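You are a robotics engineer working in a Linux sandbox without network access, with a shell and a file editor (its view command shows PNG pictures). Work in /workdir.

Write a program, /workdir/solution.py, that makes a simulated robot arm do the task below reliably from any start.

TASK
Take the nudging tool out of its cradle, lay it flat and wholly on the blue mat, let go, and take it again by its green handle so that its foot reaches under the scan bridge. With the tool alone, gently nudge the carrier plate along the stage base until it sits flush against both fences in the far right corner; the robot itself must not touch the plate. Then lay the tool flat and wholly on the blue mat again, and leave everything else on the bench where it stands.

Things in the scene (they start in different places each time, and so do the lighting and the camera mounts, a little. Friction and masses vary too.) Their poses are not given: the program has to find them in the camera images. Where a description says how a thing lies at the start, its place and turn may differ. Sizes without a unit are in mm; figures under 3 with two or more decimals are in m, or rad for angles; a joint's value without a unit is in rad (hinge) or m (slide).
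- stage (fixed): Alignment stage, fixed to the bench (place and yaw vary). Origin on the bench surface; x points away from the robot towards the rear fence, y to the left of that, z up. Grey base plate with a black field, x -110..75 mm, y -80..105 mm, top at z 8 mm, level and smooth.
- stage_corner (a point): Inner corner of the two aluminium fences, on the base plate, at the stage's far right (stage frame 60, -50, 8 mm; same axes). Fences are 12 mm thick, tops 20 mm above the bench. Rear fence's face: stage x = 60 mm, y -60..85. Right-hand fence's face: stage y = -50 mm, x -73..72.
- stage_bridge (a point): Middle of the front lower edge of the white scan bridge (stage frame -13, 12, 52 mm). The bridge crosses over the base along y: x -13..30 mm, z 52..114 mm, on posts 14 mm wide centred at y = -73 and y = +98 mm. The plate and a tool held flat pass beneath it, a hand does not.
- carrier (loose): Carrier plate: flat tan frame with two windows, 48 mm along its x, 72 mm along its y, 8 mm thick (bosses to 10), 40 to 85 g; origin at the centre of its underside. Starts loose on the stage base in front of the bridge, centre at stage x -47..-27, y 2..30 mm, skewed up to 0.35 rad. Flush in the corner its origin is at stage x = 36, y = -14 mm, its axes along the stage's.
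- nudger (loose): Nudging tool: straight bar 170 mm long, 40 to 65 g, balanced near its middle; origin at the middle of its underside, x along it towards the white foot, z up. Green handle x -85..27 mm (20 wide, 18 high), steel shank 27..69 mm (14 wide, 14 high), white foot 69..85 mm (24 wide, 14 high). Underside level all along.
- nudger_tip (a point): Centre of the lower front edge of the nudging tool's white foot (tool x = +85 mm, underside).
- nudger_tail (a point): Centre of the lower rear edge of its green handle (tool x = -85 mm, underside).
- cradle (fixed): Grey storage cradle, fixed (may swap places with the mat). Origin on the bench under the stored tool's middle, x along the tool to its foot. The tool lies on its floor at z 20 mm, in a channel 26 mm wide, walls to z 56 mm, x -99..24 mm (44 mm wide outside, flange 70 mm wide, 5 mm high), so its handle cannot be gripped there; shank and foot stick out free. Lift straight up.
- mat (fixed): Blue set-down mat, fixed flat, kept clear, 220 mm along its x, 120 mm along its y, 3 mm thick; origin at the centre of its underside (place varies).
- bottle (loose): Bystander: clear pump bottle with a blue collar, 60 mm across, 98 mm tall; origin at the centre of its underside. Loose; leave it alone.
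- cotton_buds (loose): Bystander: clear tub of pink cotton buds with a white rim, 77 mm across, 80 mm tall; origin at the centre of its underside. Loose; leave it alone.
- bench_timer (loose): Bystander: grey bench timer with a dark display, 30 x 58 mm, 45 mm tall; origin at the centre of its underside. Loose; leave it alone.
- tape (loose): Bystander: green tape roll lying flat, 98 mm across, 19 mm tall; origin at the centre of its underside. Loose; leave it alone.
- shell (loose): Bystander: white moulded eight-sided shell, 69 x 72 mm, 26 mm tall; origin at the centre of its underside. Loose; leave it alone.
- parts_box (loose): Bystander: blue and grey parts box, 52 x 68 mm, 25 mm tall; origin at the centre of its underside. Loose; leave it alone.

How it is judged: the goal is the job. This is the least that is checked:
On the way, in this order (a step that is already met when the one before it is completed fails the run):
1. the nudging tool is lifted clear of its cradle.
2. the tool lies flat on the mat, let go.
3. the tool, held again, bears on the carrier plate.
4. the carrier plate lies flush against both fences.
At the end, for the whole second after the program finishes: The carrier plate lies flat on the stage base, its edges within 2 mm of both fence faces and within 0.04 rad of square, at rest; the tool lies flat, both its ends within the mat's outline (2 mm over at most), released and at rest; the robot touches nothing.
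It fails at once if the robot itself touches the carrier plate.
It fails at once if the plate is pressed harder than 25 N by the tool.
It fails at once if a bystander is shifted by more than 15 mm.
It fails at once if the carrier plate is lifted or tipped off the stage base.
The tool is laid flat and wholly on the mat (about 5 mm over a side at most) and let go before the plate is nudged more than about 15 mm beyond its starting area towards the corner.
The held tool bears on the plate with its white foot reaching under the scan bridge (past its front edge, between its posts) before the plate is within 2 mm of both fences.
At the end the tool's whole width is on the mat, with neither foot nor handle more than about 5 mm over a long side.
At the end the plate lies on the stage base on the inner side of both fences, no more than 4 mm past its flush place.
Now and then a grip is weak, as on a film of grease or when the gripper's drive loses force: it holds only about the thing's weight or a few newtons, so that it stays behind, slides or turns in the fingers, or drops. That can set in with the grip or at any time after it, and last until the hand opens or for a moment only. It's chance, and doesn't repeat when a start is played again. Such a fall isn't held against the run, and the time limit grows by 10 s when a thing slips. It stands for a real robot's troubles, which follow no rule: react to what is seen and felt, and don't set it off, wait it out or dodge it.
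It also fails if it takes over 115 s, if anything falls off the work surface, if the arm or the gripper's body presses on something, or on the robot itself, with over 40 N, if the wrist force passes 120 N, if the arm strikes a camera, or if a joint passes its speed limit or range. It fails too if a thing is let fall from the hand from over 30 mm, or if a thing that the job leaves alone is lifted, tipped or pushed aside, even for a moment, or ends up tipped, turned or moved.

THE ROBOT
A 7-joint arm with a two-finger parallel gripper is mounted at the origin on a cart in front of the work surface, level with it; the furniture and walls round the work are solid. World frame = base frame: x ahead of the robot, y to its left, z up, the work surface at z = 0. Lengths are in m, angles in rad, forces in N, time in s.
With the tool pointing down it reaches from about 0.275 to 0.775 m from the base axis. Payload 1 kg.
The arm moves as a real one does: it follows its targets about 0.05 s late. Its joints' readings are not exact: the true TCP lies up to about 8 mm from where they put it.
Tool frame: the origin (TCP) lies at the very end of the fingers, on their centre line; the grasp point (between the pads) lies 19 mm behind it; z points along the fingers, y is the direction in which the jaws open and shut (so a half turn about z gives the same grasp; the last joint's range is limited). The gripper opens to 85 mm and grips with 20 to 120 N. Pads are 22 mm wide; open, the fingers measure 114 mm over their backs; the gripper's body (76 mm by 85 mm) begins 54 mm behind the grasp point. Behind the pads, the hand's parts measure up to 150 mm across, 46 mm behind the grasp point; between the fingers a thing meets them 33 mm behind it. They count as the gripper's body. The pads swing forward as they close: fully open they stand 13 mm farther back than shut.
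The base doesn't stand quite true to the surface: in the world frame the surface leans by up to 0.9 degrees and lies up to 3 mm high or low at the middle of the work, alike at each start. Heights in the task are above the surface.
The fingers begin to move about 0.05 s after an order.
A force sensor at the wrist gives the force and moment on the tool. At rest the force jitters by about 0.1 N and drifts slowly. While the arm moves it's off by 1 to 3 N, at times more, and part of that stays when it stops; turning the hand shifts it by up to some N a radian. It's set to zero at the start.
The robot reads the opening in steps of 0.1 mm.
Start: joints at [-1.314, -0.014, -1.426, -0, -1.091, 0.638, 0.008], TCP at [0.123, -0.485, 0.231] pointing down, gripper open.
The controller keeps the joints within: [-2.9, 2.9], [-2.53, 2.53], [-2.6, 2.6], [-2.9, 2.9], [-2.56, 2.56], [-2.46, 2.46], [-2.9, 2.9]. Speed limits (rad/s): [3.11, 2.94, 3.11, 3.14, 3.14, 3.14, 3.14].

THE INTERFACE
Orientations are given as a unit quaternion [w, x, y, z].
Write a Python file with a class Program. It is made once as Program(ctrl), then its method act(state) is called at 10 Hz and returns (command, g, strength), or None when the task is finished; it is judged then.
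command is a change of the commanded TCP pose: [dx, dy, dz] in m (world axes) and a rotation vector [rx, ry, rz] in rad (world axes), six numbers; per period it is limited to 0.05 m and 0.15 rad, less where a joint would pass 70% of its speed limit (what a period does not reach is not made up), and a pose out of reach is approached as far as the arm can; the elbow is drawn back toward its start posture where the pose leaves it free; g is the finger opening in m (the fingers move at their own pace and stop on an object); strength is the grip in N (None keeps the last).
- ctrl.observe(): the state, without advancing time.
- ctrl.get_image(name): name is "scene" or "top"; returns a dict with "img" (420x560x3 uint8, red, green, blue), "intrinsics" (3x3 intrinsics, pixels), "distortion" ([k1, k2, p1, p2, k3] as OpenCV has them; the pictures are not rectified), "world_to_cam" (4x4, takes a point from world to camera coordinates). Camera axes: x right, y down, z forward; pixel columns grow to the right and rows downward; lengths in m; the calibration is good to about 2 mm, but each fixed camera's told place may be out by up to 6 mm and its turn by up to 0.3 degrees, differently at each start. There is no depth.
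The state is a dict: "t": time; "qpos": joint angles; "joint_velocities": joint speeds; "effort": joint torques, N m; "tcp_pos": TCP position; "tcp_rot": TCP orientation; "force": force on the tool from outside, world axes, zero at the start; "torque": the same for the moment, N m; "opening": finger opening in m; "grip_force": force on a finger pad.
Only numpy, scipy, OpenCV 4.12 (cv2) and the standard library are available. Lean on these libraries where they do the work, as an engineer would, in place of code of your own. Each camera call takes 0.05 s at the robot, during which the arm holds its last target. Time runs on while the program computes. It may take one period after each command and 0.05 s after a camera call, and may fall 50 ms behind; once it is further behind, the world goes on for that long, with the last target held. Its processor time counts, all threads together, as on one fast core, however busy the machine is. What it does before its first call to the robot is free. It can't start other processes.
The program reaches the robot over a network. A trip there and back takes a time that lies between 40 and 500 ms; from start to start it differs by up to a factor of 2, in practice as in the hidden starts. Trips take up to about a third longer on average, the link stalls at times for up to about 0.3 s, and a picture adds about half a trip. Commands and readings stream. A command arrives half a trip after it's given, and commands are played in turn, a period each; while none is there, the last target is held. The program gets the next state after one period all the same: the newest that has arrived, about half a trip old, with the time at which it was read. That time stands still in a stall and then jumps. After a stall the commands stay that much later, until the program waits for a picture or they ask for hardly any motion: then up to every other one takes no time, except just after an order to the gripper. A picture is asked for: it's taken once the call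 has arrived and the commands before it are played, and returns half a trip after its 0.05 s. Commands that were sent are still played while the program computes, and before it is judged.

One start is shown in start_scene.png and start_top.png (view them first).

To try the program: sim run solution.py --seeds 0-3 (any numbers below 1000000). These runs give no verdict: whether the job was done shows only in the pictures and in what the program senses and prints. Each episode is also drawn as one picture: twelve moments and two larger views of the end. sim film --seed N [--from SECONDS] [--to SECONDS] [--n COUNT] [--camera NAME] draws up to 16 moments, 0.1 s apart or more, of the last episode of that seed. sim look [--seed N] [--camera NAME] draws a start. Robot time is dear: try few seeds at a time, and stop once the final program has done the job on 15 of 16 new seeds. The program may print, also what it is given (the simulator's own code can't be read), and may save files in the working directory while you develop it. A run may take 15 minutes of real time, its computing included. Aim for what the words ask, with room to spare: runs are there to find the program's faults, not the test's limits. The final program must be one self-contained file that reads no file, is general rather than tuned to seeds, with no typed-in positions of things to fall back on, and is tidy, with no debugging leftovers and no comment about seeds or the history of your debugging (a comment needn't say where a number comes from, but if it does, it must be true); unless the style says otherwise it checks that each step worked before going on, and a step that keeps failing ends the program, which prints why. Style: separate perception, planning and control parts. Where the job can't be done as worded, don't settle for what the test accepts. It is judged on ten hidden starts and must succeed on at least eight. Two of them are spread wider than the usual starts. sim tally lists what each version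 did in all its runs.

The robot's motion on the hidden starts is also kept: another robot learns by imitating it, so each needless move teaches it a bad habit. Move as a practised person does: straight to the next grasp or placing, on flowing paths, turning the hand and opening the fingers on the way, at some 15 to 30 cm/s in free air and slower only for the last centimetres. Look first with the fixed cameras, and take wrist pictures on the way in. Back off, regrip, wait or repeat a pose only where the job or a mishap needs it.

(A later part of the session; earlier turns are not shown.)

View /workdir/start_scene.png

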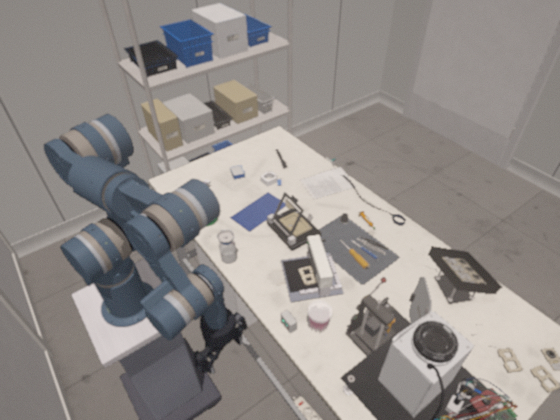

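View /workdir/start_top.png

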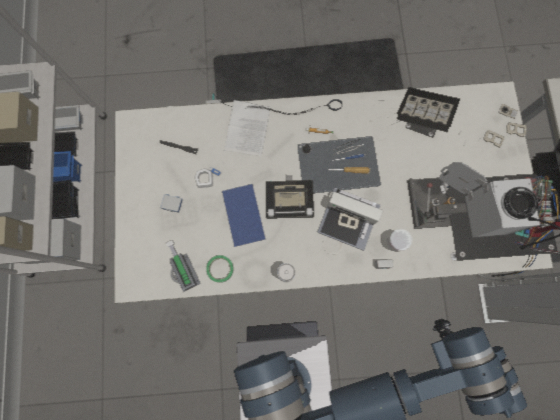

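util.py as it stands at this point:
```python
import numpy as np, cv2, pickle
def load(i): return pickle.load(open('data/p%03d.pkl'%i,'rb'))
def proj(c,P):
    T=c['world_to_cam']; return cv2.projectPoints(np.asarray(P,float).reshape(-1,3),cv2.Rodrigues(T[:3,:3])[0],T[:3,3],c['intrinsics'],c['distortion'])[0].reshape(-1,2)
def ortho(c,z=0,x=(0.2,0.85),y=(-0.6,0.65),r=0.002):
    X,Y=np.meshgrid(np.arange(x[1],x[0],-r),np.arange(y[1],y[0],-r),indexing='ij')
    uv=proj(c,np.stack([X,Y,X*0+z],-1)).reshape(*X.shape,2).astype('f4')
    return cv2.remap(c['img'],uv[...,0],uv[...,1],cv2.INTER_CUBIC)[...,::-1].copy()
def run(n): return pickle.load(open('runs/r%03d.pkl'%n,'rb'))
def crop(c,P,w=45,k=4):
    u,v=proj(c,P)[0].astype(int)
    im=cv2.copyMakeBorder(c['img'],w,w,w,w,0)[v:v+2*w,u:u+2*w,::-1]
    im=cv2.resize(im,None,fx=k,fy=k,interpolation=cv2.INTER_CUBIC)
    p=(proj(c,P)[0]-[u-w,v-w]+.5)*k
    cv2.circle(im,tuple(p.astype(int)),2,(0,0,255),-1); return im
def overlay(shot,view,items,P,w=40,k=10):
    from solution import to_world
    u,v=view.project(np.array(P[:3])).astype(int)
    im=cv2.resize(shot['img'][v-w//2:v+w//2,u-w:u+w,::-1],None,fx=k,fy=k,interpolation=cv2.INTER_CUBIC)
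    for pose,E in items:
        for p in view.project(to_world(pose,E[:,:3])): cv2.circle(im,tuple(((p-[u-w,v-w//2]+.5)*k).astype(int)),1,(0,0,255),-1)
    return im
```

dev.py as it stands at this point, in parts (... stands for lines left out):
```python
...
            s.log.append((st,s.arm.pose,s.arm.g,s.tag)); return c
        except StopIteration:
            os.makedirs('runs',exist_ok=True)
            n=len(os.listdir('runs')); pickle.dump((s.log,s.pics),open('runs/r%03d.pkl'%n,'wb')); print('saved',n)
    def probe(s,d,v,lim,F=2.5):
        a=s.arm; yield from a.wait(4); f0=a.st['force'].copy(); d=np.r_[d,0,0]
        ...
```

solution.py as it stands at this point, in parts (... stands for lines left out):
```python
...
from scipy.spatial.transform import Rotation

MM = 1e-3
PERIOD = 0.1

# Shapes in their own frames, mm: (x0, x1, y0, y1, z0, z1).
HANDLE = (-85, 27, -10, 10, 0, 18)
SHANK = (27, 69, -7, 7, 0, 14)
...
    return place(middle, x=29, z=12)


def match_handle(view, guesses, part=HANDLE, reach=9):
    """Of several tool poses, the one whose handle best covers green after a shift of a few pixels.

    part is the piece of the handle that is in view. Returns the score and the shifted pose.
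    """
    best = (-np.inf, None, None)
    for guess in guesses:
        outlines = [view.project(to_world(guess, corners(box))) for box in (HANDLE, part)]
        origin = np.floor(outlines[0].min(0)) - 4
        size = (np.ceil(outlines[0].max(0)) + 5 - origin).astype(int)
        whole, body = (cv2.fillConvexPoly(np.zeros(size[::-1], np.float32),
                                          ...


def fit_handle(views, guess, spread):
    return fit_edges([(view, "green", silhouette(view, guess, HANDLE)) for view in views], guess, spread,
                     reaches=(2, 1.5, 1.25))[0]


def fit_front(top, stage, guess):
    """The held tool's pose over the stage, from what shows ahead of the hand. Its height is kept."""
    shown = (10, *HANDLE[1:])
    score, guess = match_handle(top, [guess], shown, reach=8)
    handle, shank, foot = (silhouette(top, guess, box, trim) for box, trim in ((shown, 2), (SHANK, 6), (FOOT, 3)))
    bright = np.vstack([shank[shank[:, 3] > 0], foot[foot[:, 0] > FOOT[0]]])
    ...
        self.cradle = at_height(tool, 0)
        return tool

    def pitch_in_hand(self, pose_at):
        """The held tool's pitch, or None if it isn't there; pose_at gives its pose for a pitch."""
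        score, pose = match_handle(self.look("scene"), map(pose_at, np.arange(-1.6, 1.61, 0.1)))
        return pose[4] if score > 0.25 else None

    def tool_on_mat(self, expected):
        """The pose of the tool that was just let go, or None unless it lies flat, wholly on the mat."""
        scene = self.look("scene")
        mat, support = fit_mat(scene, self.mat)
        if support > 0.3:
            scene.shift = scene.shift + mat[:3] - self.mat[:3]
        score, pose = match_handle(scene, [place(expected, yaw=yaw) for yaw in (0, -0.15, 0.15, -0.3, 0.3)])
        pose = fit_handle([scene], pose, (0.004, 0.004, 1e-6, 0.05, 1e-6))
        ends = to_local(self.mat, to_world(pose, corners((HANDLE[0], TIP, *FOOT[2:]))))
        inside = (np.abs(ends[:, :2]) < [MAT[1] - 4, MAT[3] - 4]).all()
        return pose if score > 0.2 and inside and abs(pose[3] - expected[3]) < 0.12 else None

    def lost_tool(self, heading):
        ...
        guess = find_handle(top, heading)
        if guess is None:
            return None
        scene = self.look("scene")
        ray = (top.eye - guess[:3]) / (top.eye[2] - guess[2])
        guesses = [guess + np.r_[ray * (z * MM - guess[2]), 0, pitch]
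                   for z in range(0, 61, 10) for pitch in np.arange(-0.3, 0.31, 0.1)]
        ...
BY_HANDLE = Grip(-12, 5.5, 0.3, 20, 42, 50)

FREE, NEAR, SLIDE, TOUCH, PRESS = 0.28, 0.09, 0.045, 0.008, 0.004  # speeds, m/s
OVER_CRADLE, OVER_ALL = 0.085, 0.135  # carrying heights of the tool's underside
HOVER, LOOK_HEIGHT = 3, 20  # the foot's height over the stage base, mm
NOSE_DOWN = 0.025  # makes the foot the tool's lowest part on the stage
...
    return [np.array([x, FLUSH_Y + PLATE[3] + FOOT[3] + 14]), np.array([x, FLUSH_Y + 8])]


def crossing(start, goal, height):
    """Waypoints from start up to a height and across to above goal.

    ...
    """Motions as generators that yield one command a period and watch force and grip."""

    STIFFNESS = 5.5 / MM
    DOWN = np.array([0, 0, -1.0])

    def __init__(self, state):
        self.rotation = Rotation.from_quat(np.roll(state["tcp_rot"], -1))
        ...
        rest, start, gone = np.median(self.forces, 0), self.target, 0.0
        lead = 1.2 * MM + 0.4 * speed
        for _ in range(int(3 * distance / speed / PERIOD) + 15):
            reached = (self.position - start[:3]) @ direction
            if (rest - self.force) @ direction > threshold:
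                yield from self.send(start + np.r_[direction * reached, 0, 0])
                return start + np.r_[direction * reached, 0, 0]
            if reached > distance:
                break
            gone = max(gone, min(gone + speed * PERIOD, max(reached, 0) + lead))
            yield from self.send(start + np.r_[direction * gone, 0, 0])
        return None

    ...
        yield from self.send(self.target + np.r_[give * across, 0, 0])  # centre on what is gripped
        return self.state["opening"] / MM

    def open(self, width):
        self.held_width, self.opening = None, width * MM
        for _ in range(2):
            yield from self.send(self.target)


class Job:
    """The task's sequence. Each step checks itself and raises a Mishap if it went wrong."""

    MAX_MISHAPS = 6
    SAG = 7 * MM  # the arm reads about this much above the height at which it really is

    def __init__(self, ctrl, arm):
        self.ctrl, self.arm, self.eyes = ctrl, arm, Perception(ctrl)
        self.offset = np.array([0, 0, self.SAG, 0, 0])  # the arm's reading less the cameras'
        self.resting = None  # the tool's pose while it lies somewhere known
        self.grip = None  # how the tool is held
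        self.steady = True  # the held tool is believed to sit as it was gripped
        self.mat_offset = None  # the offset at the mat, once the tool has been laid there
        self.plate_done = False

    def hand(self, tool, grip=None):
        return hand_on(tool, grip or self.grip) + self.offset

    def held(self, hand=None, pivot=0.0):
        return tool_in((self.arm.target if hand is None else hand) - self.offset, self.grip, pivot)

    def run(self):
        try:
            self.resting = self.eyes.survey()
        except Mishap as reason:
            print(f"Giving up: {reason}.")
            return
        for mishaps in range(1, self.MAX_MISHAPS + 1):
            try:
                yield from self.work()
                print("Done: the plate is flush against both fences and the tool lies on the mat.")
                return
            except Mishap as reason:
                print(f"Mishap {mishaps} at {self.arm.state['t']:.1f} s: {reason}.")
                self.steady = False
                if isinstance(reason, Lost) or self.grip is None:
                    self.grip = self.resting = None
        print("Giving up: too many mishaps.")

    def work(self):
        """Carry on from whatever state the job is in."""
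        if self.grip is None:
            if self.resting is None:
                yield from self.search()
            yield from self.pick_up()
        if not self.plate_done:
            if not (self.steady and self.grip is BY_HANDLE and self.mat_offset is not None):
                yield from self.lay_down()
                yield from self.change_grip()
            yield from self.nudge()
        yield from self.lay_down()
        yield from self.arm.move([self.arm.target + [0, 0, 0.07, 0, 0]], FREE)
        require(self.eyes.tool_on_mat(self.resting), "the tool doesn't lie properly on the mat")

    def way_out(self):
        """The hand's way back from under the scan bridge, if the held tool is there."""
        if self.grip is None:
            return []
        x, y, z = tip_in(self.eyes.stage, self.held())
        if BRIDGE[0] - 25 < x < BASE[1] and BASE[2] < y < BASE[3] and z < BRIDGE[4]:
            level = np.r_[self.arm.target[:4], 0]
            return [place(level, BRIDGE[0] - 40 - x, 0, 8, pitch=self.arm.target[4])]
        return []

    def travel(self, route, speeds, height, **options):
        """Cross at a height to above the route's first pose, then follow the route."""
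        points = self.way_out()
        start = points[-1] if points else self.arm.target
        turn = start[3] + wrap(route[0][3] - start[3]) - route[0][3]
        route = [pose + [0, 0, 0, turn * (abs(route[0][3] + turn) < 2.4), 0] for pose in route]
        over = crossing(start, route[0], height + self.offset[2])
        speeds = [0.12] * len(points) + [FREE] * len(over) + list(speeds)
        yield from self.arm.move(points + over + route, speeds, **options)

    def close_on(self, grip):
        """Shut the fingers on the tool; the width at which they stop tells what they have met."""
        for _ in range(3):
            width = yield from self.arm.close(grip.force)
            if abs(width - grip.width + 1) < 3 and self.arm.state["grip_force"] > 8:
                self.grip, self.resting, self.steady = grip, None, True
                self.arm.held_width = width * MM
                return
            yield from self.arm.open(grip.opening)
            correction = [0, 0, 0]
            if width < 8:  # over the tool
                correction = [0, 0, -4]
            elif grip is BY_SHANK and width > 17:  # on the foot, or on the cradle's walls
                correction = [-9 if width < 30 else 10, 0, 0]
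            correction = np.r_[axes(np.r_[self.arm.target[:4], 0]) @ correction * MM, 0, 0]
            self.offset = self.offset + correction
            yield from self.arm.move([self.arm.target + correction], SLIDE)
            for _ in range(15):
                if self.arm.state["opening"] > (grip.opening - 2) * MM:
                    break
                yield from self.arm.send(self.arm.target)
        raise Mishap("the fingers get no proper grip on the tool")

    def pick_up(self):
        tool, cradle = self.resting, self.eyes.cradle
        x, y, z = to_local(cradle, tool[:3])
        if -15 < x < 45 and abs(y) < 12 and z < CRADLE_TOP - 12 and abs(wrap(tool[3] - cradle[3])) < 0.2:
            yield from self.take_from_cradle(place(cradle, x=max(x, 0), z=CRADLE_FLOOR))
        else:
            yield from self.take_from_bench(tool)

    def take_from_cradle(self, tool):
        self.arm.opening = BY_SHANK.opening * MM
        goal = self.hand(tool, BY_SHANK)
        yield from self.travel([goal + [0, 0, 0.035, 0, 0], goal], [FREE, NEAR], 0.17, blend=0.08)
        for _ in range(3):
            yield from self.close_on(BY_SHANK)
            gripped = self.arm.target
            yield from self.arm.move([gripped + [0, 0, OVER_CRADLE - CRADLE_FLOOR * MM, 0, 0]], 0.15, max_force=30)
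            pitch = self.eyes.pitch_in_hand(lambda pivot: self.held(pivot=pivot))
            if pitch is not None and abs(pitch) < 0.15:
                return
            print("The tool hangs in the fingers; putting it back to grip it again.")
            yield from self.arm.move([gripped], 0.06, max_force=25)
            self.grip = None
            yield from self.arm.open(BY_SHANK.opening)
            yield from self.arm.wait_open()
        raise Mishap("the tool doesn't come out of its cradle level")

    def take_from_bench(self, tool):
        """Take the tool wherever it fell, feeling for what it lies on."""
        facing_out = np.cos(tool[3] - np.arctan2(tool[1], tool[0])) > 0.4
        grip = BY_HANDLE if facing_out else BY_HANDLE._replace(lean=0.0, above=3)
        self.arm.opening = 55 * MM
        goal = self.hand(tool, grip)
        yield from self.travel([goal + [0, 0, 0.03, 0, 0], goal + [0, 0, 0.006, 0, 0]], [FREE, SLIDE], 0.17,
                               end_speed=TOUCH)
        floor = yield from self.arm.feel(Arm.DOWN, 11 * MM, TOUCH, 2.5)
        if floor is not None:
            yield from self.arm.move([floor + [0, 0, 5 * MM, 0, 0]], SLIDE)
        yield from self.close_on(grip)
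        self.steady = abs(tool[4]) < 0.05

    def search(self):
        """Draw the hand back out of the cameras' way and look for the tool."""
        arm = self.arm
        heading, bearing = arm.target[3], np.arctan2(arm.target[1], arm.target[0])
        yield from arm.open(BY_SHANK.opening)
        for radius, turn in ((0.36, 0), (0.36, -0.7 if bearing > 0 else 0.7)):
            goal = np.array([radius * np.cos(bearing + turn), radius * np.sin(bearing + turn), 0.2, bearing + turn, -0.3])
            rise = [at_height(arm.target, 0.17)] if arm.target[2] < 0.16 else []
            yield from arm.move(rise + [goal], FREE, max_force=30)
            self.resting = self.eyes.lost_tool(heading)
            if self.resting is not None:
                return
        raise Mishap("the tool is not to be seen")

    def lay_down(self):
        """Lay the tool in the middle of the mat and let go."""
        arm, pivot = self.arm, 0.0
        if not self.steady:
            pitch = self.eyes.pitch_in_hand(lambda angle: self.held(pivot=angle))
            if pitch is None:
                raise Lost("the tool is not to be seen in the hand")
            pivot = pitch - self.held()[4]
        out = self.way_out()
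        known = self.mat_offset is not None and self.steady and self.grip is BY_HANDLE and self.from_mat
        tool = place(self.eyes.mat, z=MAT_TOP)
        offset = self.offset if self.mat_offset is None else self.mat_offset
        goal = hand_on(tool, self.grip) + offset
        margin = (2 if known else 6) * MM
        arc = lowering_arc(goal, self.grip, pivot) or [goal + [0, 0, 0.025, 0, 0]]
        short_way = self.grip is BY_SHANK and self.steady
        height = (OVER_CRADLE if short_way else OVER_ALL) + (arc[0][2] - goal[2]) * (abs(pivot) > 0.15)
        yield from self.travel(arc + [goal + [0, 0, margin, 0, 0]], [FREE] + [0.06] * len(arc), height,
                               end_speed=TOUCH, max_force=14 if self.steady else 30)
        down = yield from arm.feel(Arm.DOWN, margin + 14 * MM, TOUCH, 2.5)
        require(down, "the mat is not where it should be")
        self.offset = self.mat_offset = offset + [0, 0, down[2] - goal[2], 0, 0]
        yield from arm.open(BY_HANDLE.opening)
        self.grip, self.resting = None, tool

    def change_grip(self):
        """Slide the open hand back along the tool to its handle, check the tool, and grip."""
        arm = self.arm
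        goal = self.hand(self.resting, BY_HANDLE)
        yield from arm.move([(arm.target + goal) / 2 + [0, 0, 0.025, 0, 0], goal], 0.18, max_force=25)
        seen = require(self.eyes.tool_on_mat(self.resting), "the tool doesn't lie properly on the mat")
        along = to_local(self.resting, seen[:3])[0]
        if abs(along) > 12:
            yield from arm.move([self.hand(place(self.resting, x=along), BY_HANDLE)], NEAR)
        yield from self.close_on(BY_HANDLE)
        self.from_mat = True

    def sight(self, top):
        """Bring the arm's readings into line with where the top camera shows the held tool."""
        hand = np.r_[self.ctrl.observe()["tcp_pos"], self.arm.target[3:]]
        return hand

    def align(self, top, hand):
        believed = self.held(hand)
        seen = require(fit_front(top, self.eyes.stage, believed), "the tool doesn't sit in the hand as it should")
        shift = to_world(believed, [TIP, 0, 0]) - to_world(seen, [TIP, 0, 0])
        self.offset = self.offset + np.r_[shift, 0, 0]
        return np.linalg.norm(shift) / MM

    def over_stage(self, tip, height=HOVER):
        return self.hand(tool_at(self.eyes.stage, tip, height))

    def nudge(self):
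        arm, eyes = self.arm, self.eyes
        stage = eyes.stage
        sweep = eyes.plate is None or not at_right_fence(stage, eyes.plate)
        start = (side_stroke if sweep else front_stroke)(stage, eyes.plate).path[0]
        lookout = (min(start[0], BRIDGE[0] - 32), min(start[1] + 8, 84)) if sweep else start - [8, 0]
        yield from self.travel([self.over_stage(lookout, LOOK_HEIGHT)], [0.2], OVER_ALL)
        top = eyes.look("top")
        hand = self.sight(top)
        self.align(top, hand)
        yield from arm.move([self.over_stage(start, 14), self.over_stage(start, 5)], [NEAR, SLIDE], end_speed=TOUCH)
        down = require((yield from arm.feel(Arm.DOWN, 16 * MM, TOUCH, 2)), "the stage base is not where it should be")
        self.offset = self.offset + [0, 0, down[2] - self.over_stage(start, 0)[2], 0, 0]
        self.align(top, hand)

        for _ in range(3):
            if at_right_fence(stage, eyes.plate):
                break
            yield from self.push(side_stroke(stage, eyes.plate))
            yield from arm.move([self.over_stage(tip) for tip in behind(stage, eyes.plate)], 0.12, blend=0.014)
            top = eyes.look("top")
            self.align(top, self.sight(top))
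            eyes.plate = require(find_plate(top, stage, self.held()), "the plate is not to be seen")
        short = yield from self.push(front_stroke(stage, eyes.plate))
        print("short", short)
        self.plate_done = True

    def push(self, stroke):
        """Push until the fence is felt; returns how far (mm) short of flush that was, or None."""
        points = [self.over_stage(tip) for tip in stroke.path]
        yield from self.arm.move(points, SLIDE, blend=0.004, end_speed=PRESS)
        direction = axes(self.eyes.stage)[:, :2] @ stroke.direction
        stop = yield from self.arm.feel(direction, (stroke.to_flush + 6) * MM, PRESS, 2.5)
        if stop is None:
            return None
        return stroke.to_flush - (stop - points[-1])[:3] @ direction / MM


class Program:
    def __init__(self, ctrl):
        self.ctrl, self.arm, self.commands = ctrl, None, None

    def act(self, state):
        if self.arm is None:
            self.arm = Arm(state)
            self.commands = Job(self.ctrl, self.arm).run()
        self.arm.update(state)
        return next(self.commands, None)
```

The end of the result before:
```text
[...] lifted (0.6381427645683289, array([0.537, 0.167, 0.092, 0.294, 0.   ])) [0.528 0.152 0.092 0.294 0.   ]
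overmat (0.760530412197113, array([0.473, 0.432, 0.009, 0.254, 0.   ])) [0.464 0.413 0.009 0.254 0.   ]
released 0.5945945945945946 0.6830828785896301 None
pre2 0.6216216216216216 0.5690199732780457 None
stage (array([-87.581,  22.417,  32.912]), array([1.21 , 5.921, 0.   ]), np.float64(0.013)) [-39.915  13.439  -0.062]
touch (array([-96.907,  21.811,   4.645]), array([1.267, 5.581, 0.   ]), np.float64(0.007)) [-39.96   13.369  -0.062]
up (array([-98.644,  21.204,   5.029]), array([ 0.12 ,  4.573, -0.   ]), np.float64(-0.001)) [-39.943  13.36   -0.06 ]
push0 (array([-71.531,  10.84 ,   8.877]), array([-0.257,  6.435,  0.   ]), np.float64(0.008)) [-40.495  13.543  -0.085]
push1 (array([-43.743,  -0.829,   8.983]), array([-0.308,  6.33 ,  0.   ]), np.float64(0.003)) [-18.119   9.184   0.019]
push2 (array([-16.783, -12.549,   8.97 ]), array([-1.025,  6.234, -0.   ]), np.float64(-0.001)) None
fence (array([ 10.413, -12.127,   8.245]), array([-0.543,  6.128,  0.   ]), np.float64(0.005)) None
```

```bash
cd /workdir; cat > t6.py <<'E'
from util import *; from solution import *
np.set_printoptions(suppress=True,linewidth=200,precision=3)
class C:
    def __init__(s,d): s.d=d
    def get_image(s,n): return s.d[n]
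rows=[]
for n in (2,3):
  L,P=run(n); c=C({'top':P[0][1],'scene':P[0][2]}); e=Perception(c); e.survey(); r=[]
  for p in P:
    c.d={'top':p[1],'scene':p[2]}; hand=np.r_[p[3]['tcp_pos'],p[4][3:]]; hand[2]-=.008; s=e.look('scene')
    if p[0]=='lifted':
      f=lambda a:tool_in(hand,BY_SHANK,a); sc,t=match_handle(s,map(f,np.arange(-1.6,1.61,.1))); t=fit_handle([s],t,(.01,.01,1e-6,1e-6,.2)); print(t)
      r.append(overlay(p[2],s,[(t,silhouette(s,t,HANDLE))],t,32,10))
    if p[0] in('released','pre2'):
      m,f=fit_mat(s,e.mat); print(m-e.mat,f); s.shift+=m[:3]-e.mat[:3]; ex=place(e.mat,z=3)
      for y in(0,-.15,.15): print(match_handle(s,[place(ex,yaw=y)])[0])
      sc,t=match_handle(s,[place(ex,yaw=y) for y in (0,-.15,.15,-.3,.3)]); t=fit_handle([s],t,(.004,.004,1e-6,.05,1e-6)); print(to_local(ex,t[:3]),t[3]-ex[3])
      r.append(overlay(p[2],s,[(t,silhouette(s,t,HANDLE)),(e.mat,silhouette(s,e.mat,MAT))],t,32,10))
  rows.append(np.hstack(r))
cv2.imwrite('pics/z1.png',np.vstack(rows))
E
python3 t6.py
```

View /workdir/pics/z1.png

```text
[0.491 0.329 0.097 0.045 0.194]
[ 0.002  0.003 -0.     0.005  0.   ] 0.36036036036036034
0.6663274765014648
0.6086158752441406
0.5951639413833618
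[ 0.024 -1.513 -0.   ] -0.00035745512649225375
[-0.002  0.004 -0.     0.001  0.   ] 0.4594594594594595
0.4566599726676941
0.44667595624923706
0.4489254653453827
[ 2.543 -0.922 -0.   ] 0.026599795015126063
[0.537 0.161 0.092 0.294 0.134]
[ 0.002  0.01  -0.     0.005  0.   ] 0.5945945945945946
0.6830828785896301
0.6304967403411865
0.6981028914451599
[ 0.993  8.138 -0.   ] 0.124002735573985
[ 0.001  0.01  -0.     0.003  0.   ] 0.6216216216216216
0.5750220417976379
0.5109840035438538
0.6020015478134155
[ 1.201  8.312 -0.   ] 0.12974410247994944
```

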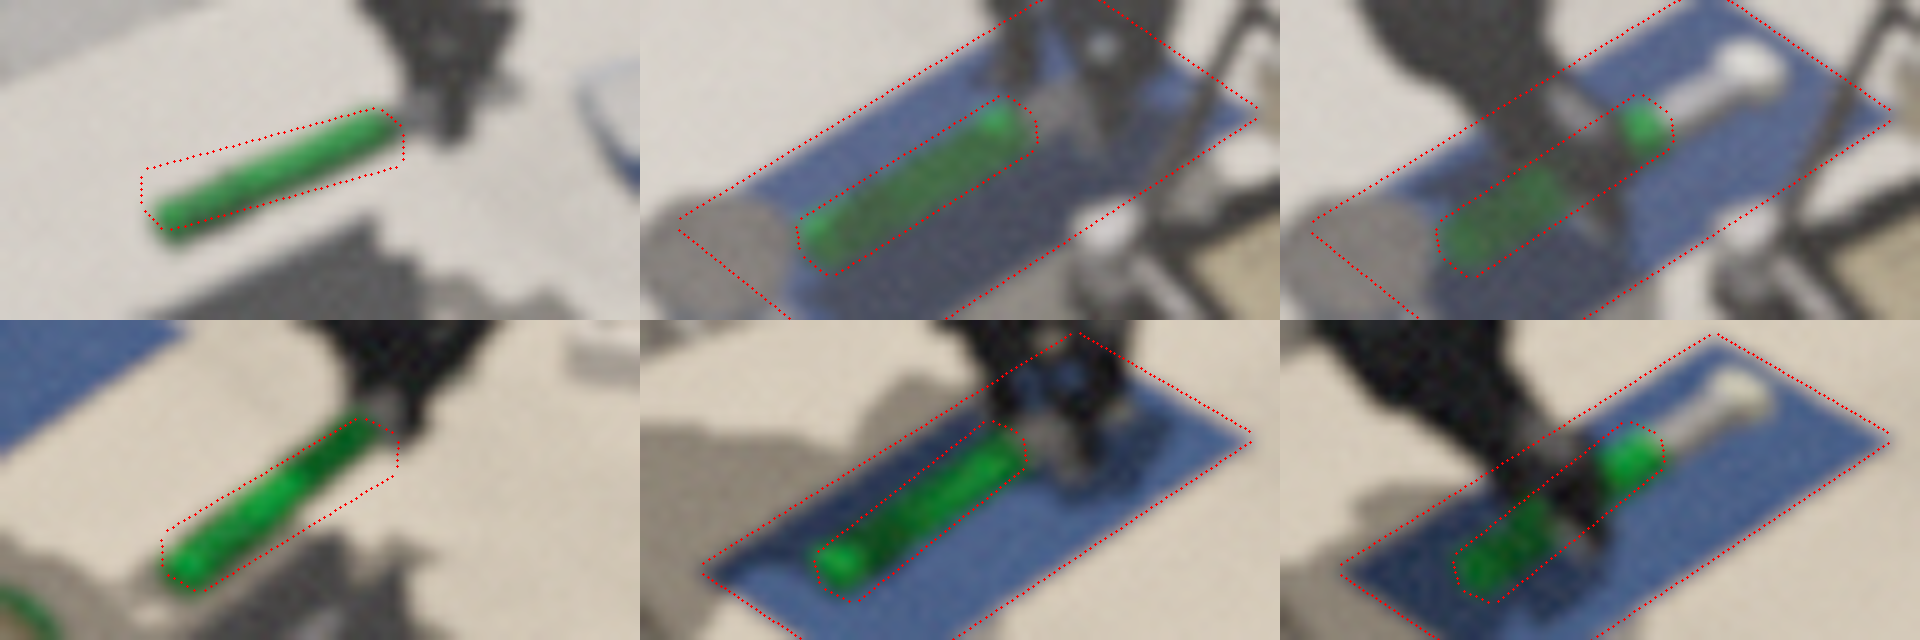

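```bash
cd /workdir; python3 - <<'E'
s=open('solution.py').read()
def rep(a,b):
    global s
    assert a in s,a
    s=s.replace(a,b)
rep('''def match_handle(view, guesses, part=HANDLE, reach=9):
    """Of several tool poses, the one whose handle best covers green after a shift of a few pixels.

    part is the piece of the handle that is in view. Returns the score and the shifted pose.
    """
    best = (-np.inf, None, None)
    for guess in guesses:
        outlines = [view.project(to_world(guess, corners(box))) for box in (HANDLE, part)]
''','''def green_box(view, pose):
    """The handle is rounded: from the side it looks slimmer than the box round it."""
    sight = view.eye - pose[:3]
    return HANDLE if sight[2] > 2 * np.linalg.norm(sight[:2]) else (-84, 26, -7, 7, 3, 17)


def match_handle(view, guesses, shown_from=HANDLE[0], reach=9):
    """Of several tool poses, the one whose handle best covers green after a shift of a few pixels.

    The handle is in view from x = shown_from on. Returns the score and the shifted pose.
    """
    best = (-np.inf, None, None)
    for guess in guesses:
        box = green_box(view, guess)
        outlines = [view.project(to_world(guess, corners((x, *box[1:])))) for x in (box[0], max(box[0], shown_from))]
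''')
rep('''    return fit_edges([(view, "green", silhouette(view, guess, HANDLE)) for view in views], guess, spread,
                     reaches=(2, 1.5, 1.25))[0]''','''    terms = [(view, "green", silhouette(view, guess, green_box(view, guess))) for view in views]
    return fit_edges(terms, guess, spread, reaches=(2, 2, 2))[0]''')
rep("match_handle(top, [guess], shown, reach=8)","match_handle(top, [guess], shown[0], reach=8)")
rep('''        score, pose = match_handle(self.look("scene"), map(pose_at, np.arange(-1.6, 1.61, 0.1)))
        return pose[4] if score > 0.25 else None''','''        scene = self.look("scene")
        score, pose = match_handle(scene, map(pose_at, np.arange(-1.6, 1.61, 0.1)))
        return fit_handle([scene], pose, (0.01, 0.01, 1e-6, 1e-6, 0.1))[4] if score > 0.25 else None''')
rep("if score > 0.2 and inside and abs(pose[3] - expected[3]) < 0.12 else None","if score > 0.25 and inside and abs(pose[3] - expected[3]) < 0.15 else None")
rep('''    def open(self, width):
        self.held_width, self.opening = None, width * MM
        for _ in range(2):
            yield from self.send(self.target)
''','''    def open(self, width, confirm=False):
        """Open the fingers. They are clear after two periods; confirm also waits for the reading."""
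        self.held_width, self.opening = None, width * MM
        for periods in range(20):
            if periods >= 2 and (not confirm or self.state["opening"] > self.opening - 2 * MM):
                break
            yield from self.send(self.target)
''')
s=s[:s.index('class Job:')]+'''class Job:
    """The task's sequence. Each step checks itself and raises a Mishap if it went wrong."""

    MAX_MISHAPS = 6
    SAG = 7 * MM  # the arm reads about this much above its height over the bench

    def __init__(self, ctrl, arm):
        self.ctrl, self.arm, self.eyes = ctrl, arm, Perception(ctrl)
        self.offset = np.array([0, 0, self.SAG, 0, 0])  # the arm's reading less the cameras'
        self.mat_offset = None  # the same at the mat, once the tool has been laid there
        self.resting = None  # the tool's pose while it lies somewhere known
        self.grip = None  # how the tool is held
        self.steady = True  # the held tool is believed to sit as it was gripped
        self.from_mat = False  # the grip was taken on the mat, so it fits the mat's height
        self.pushing_home = False  # the plate is on its way under the bridge
        self.plate_done = False

    def hand(self, tool, grip=None):
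        return hand_on(tool, grip or self.grip) + self.offset

    def held(self, pivot=0.0):
        return tool_in(self.arm.target - self.offset, self.grip, pivot)

    def over_stage(self, tip, height=HOVER):
        return self.hand(tool_at(self.eyes.stage, tip, height))

    def run(self):
        try:
            self.resting = self.eyes.survey()
        except Mishap as reason:
            print(f"Giving up: {reason}.")
            return
        for count in range(1, self.MAX_MISHAPS + 1):
            try:
                yield from self.work()
                print("Done: the plate is flush against both fences and the tool lies on the mat.")
                return
            except Mishap as reason:
                print(f"Mishap {count} at {self.arm.state['t']:.1f} s: {reason}.")
                self.steady = False
                if isinstance(reason, Lost) or self.grip is None:
                    self.grip = self.resting = self.arm.held_width = None
        print("Giving up: too many mishaps.")

    def work(self):
        """Carry on from whatever state the job is in."""
        if self.grip is None:
            if self.resting is None:
                yield from self.search()
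            yield from self.pick_up()
        if not self.plate_done:
            if not (self.steady and self.grip is BY_HANDLE and self.mat_offset is not None):
                yield from self.lay_down()
                yield from self.change_grip()
            yield from self.nudge()
        yield from self.lay_down()
        yield from self.arm.move([self.arm.target + 0.07 * UP], FREE)
        require(self.eyes.tool_on_mat(self.resting), "the tool doesn't lie properly on the mat")

    def travel(self, route, speeds, height, **options):
        """Draw the tool out from under the bridge if need be, cross at a height, follow the route."""
        start, out = self.arm.target, []
        if self.grip is not None:
            out = [self.hand(tool) for tool in way_out(self.eyes.stage, self.held())]
        over = crossing(out[-1] if out else start, route[0], height + self.offset[2])
        yield from self.arm.move(out + over + route, [0.15] * len(out) + [FREE] * len(over) + speeds, **options)

    def close_on(self, grip):
        """Shut the fingers on the tool; the width at which they stop tells what they have met."""
        arm = self.arm
        for _ in range(3):
            width = yield from arm.close(grip.force)
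            if -4 < width - grip.width < 2 and arm.state["grip_force"] > 8:
                self.grip, self.resting, self.steady, self.from_mat = grip, None, True, False
                arm.held_width = width * MM
                return
            print(f"No proper grip ({width:.1f} mm, {arm.state['grip_force']:.0f} N); gripping again.")
            yield from arm.open(grip.opening, confirm=True)
            shift = np.zeros(5)
            if width < 8:  # above the tool
                shift = -4 * MM * UP
            elif grip is BY_SHANK and width > 16:  # on the foot, or else on the handle or the cradle
                shift[:2] = axes(arm.target)[:2, 0] * (-9 if 21.5 < width < 30 else 10) * MM
            self.offset = self.offset + shift
            yield from arm.move([arm.target + shift], SLIDE)
        raise Mishap("the fingers get no proper grip on the tool")

    def pick_up(self):
        tool, cradle = self.resting, self.eyes.cradle
        x, y, z = to_local(cradle, tool[:3])
        if -15 < x < 45 and abs(y) < 12 and z < CRADLE_TOP - 12 and abs(wrap(tool[3] - cradle[3])) < 0.2:
            yield from self.take_from_cradle(place(cradle, x=max(x, 0), z=CRADLE_FLOOR))
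        else:
            yield from self.take_from_bench(tool)

    def take_from_cradle(self, tool):
        arm = self.arm
        arm.opening = BY_SHANK.opening * MM
        goal = self.hand(tool, BY_SHANK)
        yield from self.travel([goal + 0.025 * UP, goal], [FREE, NEAR], OVER_ALL_EMPTY, blend=0.08)
        for _ in range(3):
            yield from self.close_on(BY_SHANK)
            gripped = arm.target
            yield from arm.move([gripped + (OVER_CRADLE - CRADLE_FLOOR * MM) * UP], 0.16, max_force=30)
            pitch = self.eyes.pitch_in_hand(self.held)
            if pitch is not None and abs(pitch) < 0.12:
                return
            print("The tool hangs in the fingers; putting it back to grip it again.")
            yield from arm.move([gripped], 0.06, max_force=25)
            self.grip = None
            yield from arm.open(BY_SHANK.opening, confirm=True)
        raise Mishap("the tool doesn't come out of its cradle level")

    def take_from_bench(self, tool):
        """Take the tool wherever it fell, feeling for what it lies on."""
        arm = self.arm
        bearing = np.arctan2(tool[1], tool[0])
        tool[3] = bearing + wrap(tool[3] - bearing)
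        grip = BY_HANDLE if abs(tool[3] - bearing) < 1.1 else BY_HANDLE._replace(lean=0.0)
        arm.opening = 55 * MM
        goal = self.hand(tool, grip)
        yield from self.travel([goal + 0.025 * UP, goal + 6 * MM * UP], [FREE, SLIDE], OVER_ALL_EMPTY, end_speed=TOUCH)
        floor = yield from arm.feel(-UP, 16 * MM, TOUCH, 2.5)
        yield from arm.move([goal if floor is None else floor + 4.5 * MM * UP], SLIDE)
        yield from self.close_on(grip)
        self.steady = abs(tool[4]) < 0.05

    def search(self):
        """Draw the hand back out of the cameras' way and look for the tool."""
        arm = self.arm
        heading, bearing = arm.target[3], np.arctan2(arm.target[1], arm.target[0])
        yield from arm.open(BY_SHANK.opening)
        for side in (bearing, bearing - 0.7 * np.sign(bearing)):
            rise = [at_height(arm.target, OVER_ALL_EMPTY)] if arm.target[2] < OVER_ALL_EMPTY - 0.01 else []
            yield from arm.move(rise + [place(np.array([0, 0, 0, side, 0]), 360, 0, 200, pitch=-0.3)], FREE, max_force=30)
            self.resting = self.eyes.lost_tool(heading)
            if self.resting is not None:
                return
        raise Mishap("the tool is not to be seen")

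    def lay_down(self):
        """Lay the tool in the middle of the mat and let go."""
        arm, pivot = self.arm, 0.0
        if not self.steady:
            pitch = self.eyes.pitch_in_hand(self.held)
            if pitch is None:
                raise Lost("the tool is not to be seen in the hand")
            pivot = pitch - self.held()[4]
        tool = place(self.eyes.mat, z=MAT_TOP)
        offset = self.offset if self.mat_offset is None else self.mat_offset
        goal = hand_on(tool, self.grip) + offset
        margin = (2 if self.from_mat and self.steady else 6) * MM
        arc = lowering_arc(goal, self.grip, pivot)
        height = OVER_CRADLE if self.grip is BY_SHANK and self.steady else OVER_ALL
        height += arc[0][2] - goal[2] if arc else 0
        route = [(arc or [goal])[0] + 0.02 * UP, *arc, goal + margin * UP]
        yield from self.travel(route, [FREE] + [0.07] * (len(arc) + 1), height, end_speed=TOUCH,
                               max_force=14 if self.steady else 30)
        down = yield from arm.feel(-UP, margin + 14 * MM, TOUCH, 2.5)
        require(down, "the mat is not where it should be")
        self.offset = self.mat_offset = offset + (down[2] - goal[2]) * UP
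        self.grip, self.resting = None, tool
        yield from arm.open(BY_HANDLE.opening)

    def change_grip(self):
        """Slide the open hand back along the tool to its handle, check the tool, and grip."""
        arm = self.arm
        goal = self.hand(self.resting, BY_HANDLE)
        yield from arm.move([(arm.target + goal) / 2 + 0.025 * UP, goal], 0.18, max_force=25)
        seen = require(self.eyes.tool_on_mat(self.resting), "the tool doesn't lie properly on the mat")
        along = to_local(self.resting, seen[:3])[0]
        if abs(along) > 12:
            yield from arm.move([self.hand(place(self.resting, x=along), BY_HANDLE)], NEAR)
        yield from self.close_on(BY_HANDLE)
        self.from_mat = True

    def glance(self):
        """A picture from above and the hand's pose in it."""
        top = self.eyes.look("top")
        return top, np.r_[self.ctrl.observe()["tcp_pos"], self.arm.target[3:]]

    def align(self, top, hand):
        """Correct the offset by where the picture shows the held tool's tip; returns by how much (mm)."""
        believed = tool_in(hand - self.offset, self.grip)
        seen = require(fit_front(top, self.eyes.stage, believed), "the tool doesn't sit in the hand as it should")
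        shift = to_world(believed, [TIP, 0, 0]) - to_world(seen, [TIP, 0, 0])
        self.offset = self.offset + np.r_[shift, 0, 0]
        return np.linalg.norm(shift) / MM

    def nudge(self):
        """Sweep the plate to the right fence, then push it along that into the corner."""
        eyes = self.eyes
        yield from self.come_down_on_stage()
        for _ in range(4):
            if not self.pushing_home and not at_right_fence(eyes.stage, eyes.plate):
                short = yield from self.push(side_stroke(eyes.stage, eyes.plate))
                retreat = behind(eyes.stage, eyes.plate)
            else:
                self.pushing_home = True
                short = yield from self.push(front_stroke(eyes.stage, eyes.plate))
                self.plate_done = short is not None and abs(short) < 3.5
                if self.plate_done:
                    return
                print("The plate is not felt against the rear fence; looking again.")
                retreat = [front_stroke(eyes.stage, eyes.plate).path[0] - [12, 0]]
                if short is None:
                    yield from self.reseat()
            yield from self.arm.move([self.over_stage(tip) for tip in retreat], 0.12, blend=0.014)
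            top, hand = self.glance()
            if self.align(top, hand) > 4 and not self.pushing_home:
                raise Mishap("the tool has shifted in the fingers")
            self.note_plate(top)
        raise Mishap("the plate doesn't go into the corner")

    def note_plate(self, top):
        plate = find_plate(top, self.eyes.stage, self.held())
        if plate is not None:
            self.eyes.plate, self.pushing_home = plate, False
        elif not self.pushing_home:
            raise Mishap("the plate is not to be seen")

    def come_down_on_stage(self):
        """Arrive above the first push, sight the tool, and feel for the base with its foot."""
        arm, eyes = self.arm, self.eyes

        def first_tip():
            sweep = not self.pushing_home and not at_right_fence(eyes.stage, eyes.plate)
            tip = (side_stroke if sweep else front_stroke)(eyes.stage, eyes.plate).path[0]
            return tip if sweep else np.array([max(tip[0] - 6, -92), tip[1]])

        x, y = first_tip()
        lookout = (min(x, BRIDGE[0] - 32), min(y + 8, 84))
        yield from self.travel([self.over_stage(lookout, LOOK_HEIGHT)], [0.2], OVER_ALL)
        top, hand = self.glance()
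        self.align(top, hand)
        if self.plate_touched:
            self.note_plate(top)
        tip, self.plate_touched = first_tip(), True
        yield from arm.move([self.over_stage(tip, 16), self.over_stage(tip, 5)], [NEAR, SLIDE], end_speed=TOUCH)
        down = yield from arm.feel(-UP, 16 * MM, TOUCH, 2)
        require(down, "the stage base is not where it should be")
        self.offset = self.offset + (down[2] - self.over_stage(tip, 0)[2]) * UP
        self.align(top, hand)  # again, now that the tool's height in the picture is known

    def push(self, stroke):
        """Push until the fence is felt; returns how far (mm) short of flush that was, or None."""
        points = [self.over_stage(tip) for tip in stroke.path]
        yield from self.arm.move(points, SLIDE, blend=0.004, end_speed=PRESS, max_force=8)
        direction = np.r_[axes(self.eyes.stage)[:, :2] @ stroke.direction, 0, 0]
        stop = yield from self.arm.feel(direction, (stroke.to_flush + 5) * MM, PRESS, 2.5)
        return None if stop is None else stroke.to_flush - (stop - points[-1]) @ direction / MM

    def reseat(self):
        """If the tool has slid in the fingers, rest it on the base and grip it afresh."""
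        arm = self.arm
        if self.align(*self.glance()) < 3:
            return
        print("The tool has slid in the fingers; gripping it again.")
        tool = self.held()
        yield from arm.move([arm.target - HOVER * MM * UP], SLIDE)
        yield from arm.open(BY_HANDLE.opening, confirm=True)
        yield from self.close_on(BY_HANDLE)


class Program:
    def __init__(self, ctrl):
        self.ctrl, self.arm, self.commands = ctrl, None, None

    def act(self, state):
        if self.arm is None:
            self.arm = Arm(state)
            self.commands = Job(self.ctrl, self.arm).run()
        self.arm.update(state)
        return next(self.commands, None)
'''
rep("        self.plate_done = False\n","        self.plate_touched = self.plate_done = False\n")
rep("    DOWN = np.array([0, 0, -1.0])\n","")
rep("PERIOD = 0.1\n","PERIOD = 0.1\nUP = np.array([0, 0, 1.0, 0, 0])\n")
rep("OVER_CRADLE, OVER_ALL = 0.085, 0.135  # carrying heights of the tool's underside","OVER_CRADLE, OVER_ALL, OVER_ALL_EMPTY = 0.085, 0.135, 0.17  # crossing heights")
rep('''            reached = (self.position - start[:3]) @ direction
            if (rest - self.force) @ direction > threshold:
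                yield from self.send(start + np.r_[direction * reached, 0, 0])
                return start + np.r_[direction * reached, 0, 0]''','''            reached = (self.position - start[:3]) @ direction[:3]
            if (rest - self.force) @ direction[:3] > threshold:
                yield from self.send(start + direction * reached)
                return self.target''')
rep("start + np.r_[direction * gone, 0, 0]","start + direction * gone")
rep('''def crossing(''','''def way_out(stage, tool):
    """The tool pose that frees its foot from the scan bridge, if it is near or under it."""
    x, y, z = tip_in(stage, tool)
    if BRIDGE[0] - 25 < x < BASE[1] and BASE[2] < y < BASE[3] and z < BRIDGE[4]:
        return [place(tool, x=BRIDGE[0] - 45 - x) + 4 * MM * UP]
    return []


def crossing(''')
open('solution.py','w').write(s)
E
cat > devtail.py <<'E'

import pickle as _pk, os as _os
_P=Program
class _C:
    def __init__(s,c,o): s.c=c; s.o=o
    def observe(s): return s.c.observe()
    def get_image(s,n):
        r=s.c.get_image(n); s.o.pics.append((n,r,s.c.observe(),s.o.p.arm.target.copy())); return r
def _tr(cls,name,fmt,gen=False):
    f=getattr(cls,name)
    def g(self,*a,**k):
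        r=yield from f(self,*a,**k); print('   ',name,fmt(self,r,*a)); return r
    def h(self,*a,**k):
        r=f(self,*a,**k); print('   ',name,fmt(self,r,*a)); return r
    setattr(cls,name,g if gen else h)
np.set_printoptions(suppress=True,precision=2)
_tr(Job,'push',lambda s,r,*a:r if r is None else round(r,1),1)
_tr(Job,'lay_down',lambda s,r:(s.offset[:3]*1e3,round(s.arm.state['t'],1)),1)
_tr(Job,'come_down_on_stage',lambda s,r:(s.offset[:3]*1e3,s.eyes.shift['scene'][:2]*1e3,np.array(plate_in(s.eyes.stage,s.eyes.plate))),1)
_tr(Job,'note_plate',lambda s,r,*a:(np.array(plate_in(s.eyes.stage,s.eyes.plate)),s.offset[:3]*1e3))
_tr(Perception,'pitch_in_hand',lambda s,r,*a:r if r is None else round(r,3))
_tr(Perception,'tool_on_mat',lambda s,r,e:r if r is None else (to_local(e,r[:3])[:2],round(float(r[3]-e[3]),3)))
_tr(Perception,'lost_tool',lambda s,r,e:r if r is None else r*[1e3,1e3,1e3,1,1])
class Program:
    def __init__(s,c): s.p=_P(_C(c,s)); s.log=[]; s.pics=[]
    def act(s,st):
        try: c=s.p.act(st)
        except Exception:
            import traceback; print(traceback.format_exc()); c=None
        g=s.p.commands; tag=[]
        while g is not None and g.gi_frame is not None: tag.append(g.gi_code.co_name); g=g.gi_yieldfrom
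        tag='/'.join(tag[2:-1])
        if c is not None and 'FAULT' in globals(): c=FAULT(s,st,tag,c)
        s.log.append((st,s.p.arm.target.copy(),s.p.arm.opening,tag))
        if c is None:
            n=len(_os.listdir('runs')); _pk.dump((s.log,s.pics),open('runs/r%03d.pkl'%n,'wb')); print('    saved',n)
        return c
E
cat > summ.py <<'E'
from util import *; import sys,itertools
for n in sys.argv[1:]:
  L,P=run(int(n)); print('run',n)
  for tag,g in itertools.groupby(L,lambda l:l[3]):
    g=list(g); F=np.array([l[0]['force'] for l in g]); i=np.linalg.norm(F,axis=1).argmax()
    print('  %5.1f %3d %-50s'%(g[0][0]['t'],len(g),tag),F[i].round(1),'%.1f %.0f'%(g[-1][0]['opening']*1e3,g[-1][0]['grip_force']))
E
python3 t6.py; cat solution.py devtail.py > dev.py; sim run dev.py --seeds 0-1; python3 summ.py 4
```

```text
[0.494 0.331 0.097 0.045 0.047]
[ 0.002  0.003 -0.     0.005  0.   ] 0.36036036036036034
0.8507775664329529
0.7129201889038086
0.6703411936759949
[-2.28  -3.371  0.   ] -0.01946784325201968
[-0.002  0.004 -0.     0.001  0.   ] 0.4594594594594595
0.6114601492881775
0.5008571743965149
0.47540223598480225
[ 0.72  -3.177 -0.   ] -0.0007063864387819446
[0.541 0.173 0.088 0.294 0.005]
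[ 0.002  0.01  -0.     0.005  0.   ] 0.5945945945945946
0.8454626202583313
0.7306593656539917
0.7989137768745422
[ 0.061  3.932 -0.   ] 0.03211753418237295
[ 0.001  0.01  -0.     0.003  0.   ] 0.6216216216216216
0.6575746536254883
0.503929078578949
0.6086369156837463
[ 0.054  4.101 -0.   ] 0.055804504291921575
seed 0: ran (33.17 s, 0.29 s of it while the program computed)
  peaks (forces smoothed over 0.04 s; joint_speed as a share of its limit): {'wrist_N': 22.38, 'joint_speed': 0.34}
  printed:
        pitch_in_hand 0.045
        lay_down (array([0.  , 0.  , 6.56]), 10.2)
        tool_on_mat (array([ 1.09, -3.41]), -0.016)
        come_down_on_stage (array([ 3.45, -2.67,  1.62]), array([-1.36,  2.95]), array([-30.07,  27.83,   0.17]))
        push -1.8
        note_plate (array([-32.87, -12.85,  -0.01]), array([ 2.03, -5.81,  1.62]))
        push 1.0
        lay_down (array([0.  , 0.  , 5.72]), 30.6)
        tool_on_mat (array([3.26, 1.89]), 0.012)
    Done: the plate is flush against both fences and the tool lies on the mat.
        saved 4
seed 1: ran (75.46 s, 0.29 s of it while the program computed)
  peaks (forces smoothed over 0.04 s; joint_speed as a share of its limit): {'wrist_N': 29.78, 'joint_speed': 0.31}
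  printed:
        pitch_in_hand 0.022
        lay_down (array([0.  , 0.  , 9.99]), 10.3)
        tool_on_mat (array([ 0.16, -1.49]), 0.016)
        come_down_on_stage (array([ 3.05, -6.06,  0.63]), array([ 4.36, -3.25]), array([-39.93,  13.41,  -0.06]))
        push None
        note_plate (array([-39.99,  13.46,  -0.06]), array([ 1.72, -6.53,  0.63]))
        push None
        note_plate (array([-39.96,  13.35,  -0.07]), array([ 1.98, -6.39,  0.63]))
        push None
        note_plate (array([-39.93,  13.47,  -0.06]), array([ 1.89, -6.57,  0.63]))
        push None
        note_plate (array([-39.98,  13.44,  -0.06]), array([ 1.92, -6.49,  0.63]))
    Mishap 1 at 44.5 s: the plate doesn't go into the corner.
        pitch_in_hand -0.103
        lay_down (array([0.  , 0.  , 7.39]), 51.1)
        tool_on_mat (array([-0.01, -1.3 ]), -0.012)
        note_plate (array([-40.  ,  13.42,  -0.06]), array([ 1.35, -5.06,  7.39]))
        come_down_on_stage (array([ 1.94, -5.57,  2.47]), array([ 4.36, -3.25]), array([-40.  ,  13.42,  -0.06]))
        push -2.6
        note_plate (array([-42.03, -13.68,   0.  ]), array([ 0.79, -7.45,  2.47]))
        push -0.1
        lay_down (array([0.  , 0.  , 8.78]), 72.9)
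        tool_on_mat (array([0.53, 1.46]), 0.034)
    Done: the plate is flush against both fences and the tool lies on the mat.
        saved 5
seed 0 drawn, picture: /workdir/pics/film_30_0.png
seed 1 drawn, picture: /workdir/pics/film_30_1.png
2 run
run 4
    0.0  45 pick_up/take_from_cradle/travel/move               [-2.1 -0.7 -1.6] 48.0 0
    5.3   7 pick_up/take_from_cradle/close_on/close            [-2.  -0.   3.5] 12.9 40
    6.0   7 pick_up/take_from_cradle/move                      [-2.  -0.2  4.2] 12.9 40
    6.7  17 g/lay_down/travel/move                             [-1.8 -1.4 -0.9] 12.9 40
    8.7  13 g/lay_down/feel                                    [-3. -1.  8.] 12.9 44
   10.0   2 g/lay_down/open                                    [-5.2 -1.3 18.1] 12.9 50
   10.2   9 change_grip/move                                   [-5.1 -1.4 17.8] 42.0 0
   11.1   6 change_grip/close_on/close                         [-2.5 -1.2 -0.3] 18.8 51
   12.0  29 nudge/g/come_down_on_stage/travel/move             [-3.   0.3 -0.8] 18.8 51
   14.9   7 nudge/g/come_down_on_stage/move                    [-0.9 -0.9 -1.9] 18.8 51
   15.9  17 nudge/g/come_down_on_stage/feel                    [-1.7  0.   2.8] 18.8 52
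   17.6  12 nudge/g/push/move                                  [-4.6  1.  14.8] 18.8 51
   18.8  24 nudge/g/push/feel                                  [ 0.2  3.  -0.4] 18.8 51
   21.2  11 nudge/move                                         [ 1.5  6.4 -0.6] 18.8 51
   22.1  20 nudge/g/push/move                                  [-1.2  0.6 -1.3] 18.8 51
   24.7  12 nudge/g/push/feel                                  [-3.5  1.4  0.1] 18.8 51
   25.8  35 g/lay_down/travel/move                             [-7.8  3.3  0.8] 18.8 51
   29.4  10 g/lay_down/feel                                    [-5.2 -0.9 12.2] 18.8 53
   30.4   2 g/lay_down/open                                    [-4.7 -1.3 11.4] 18.8 53
   30.6   7 move                                               [-7.6 -1.5 21.3] 42.0 0
   31.3   1                                                    [-1.5 -0.8 -0.4] 42.0 0
```

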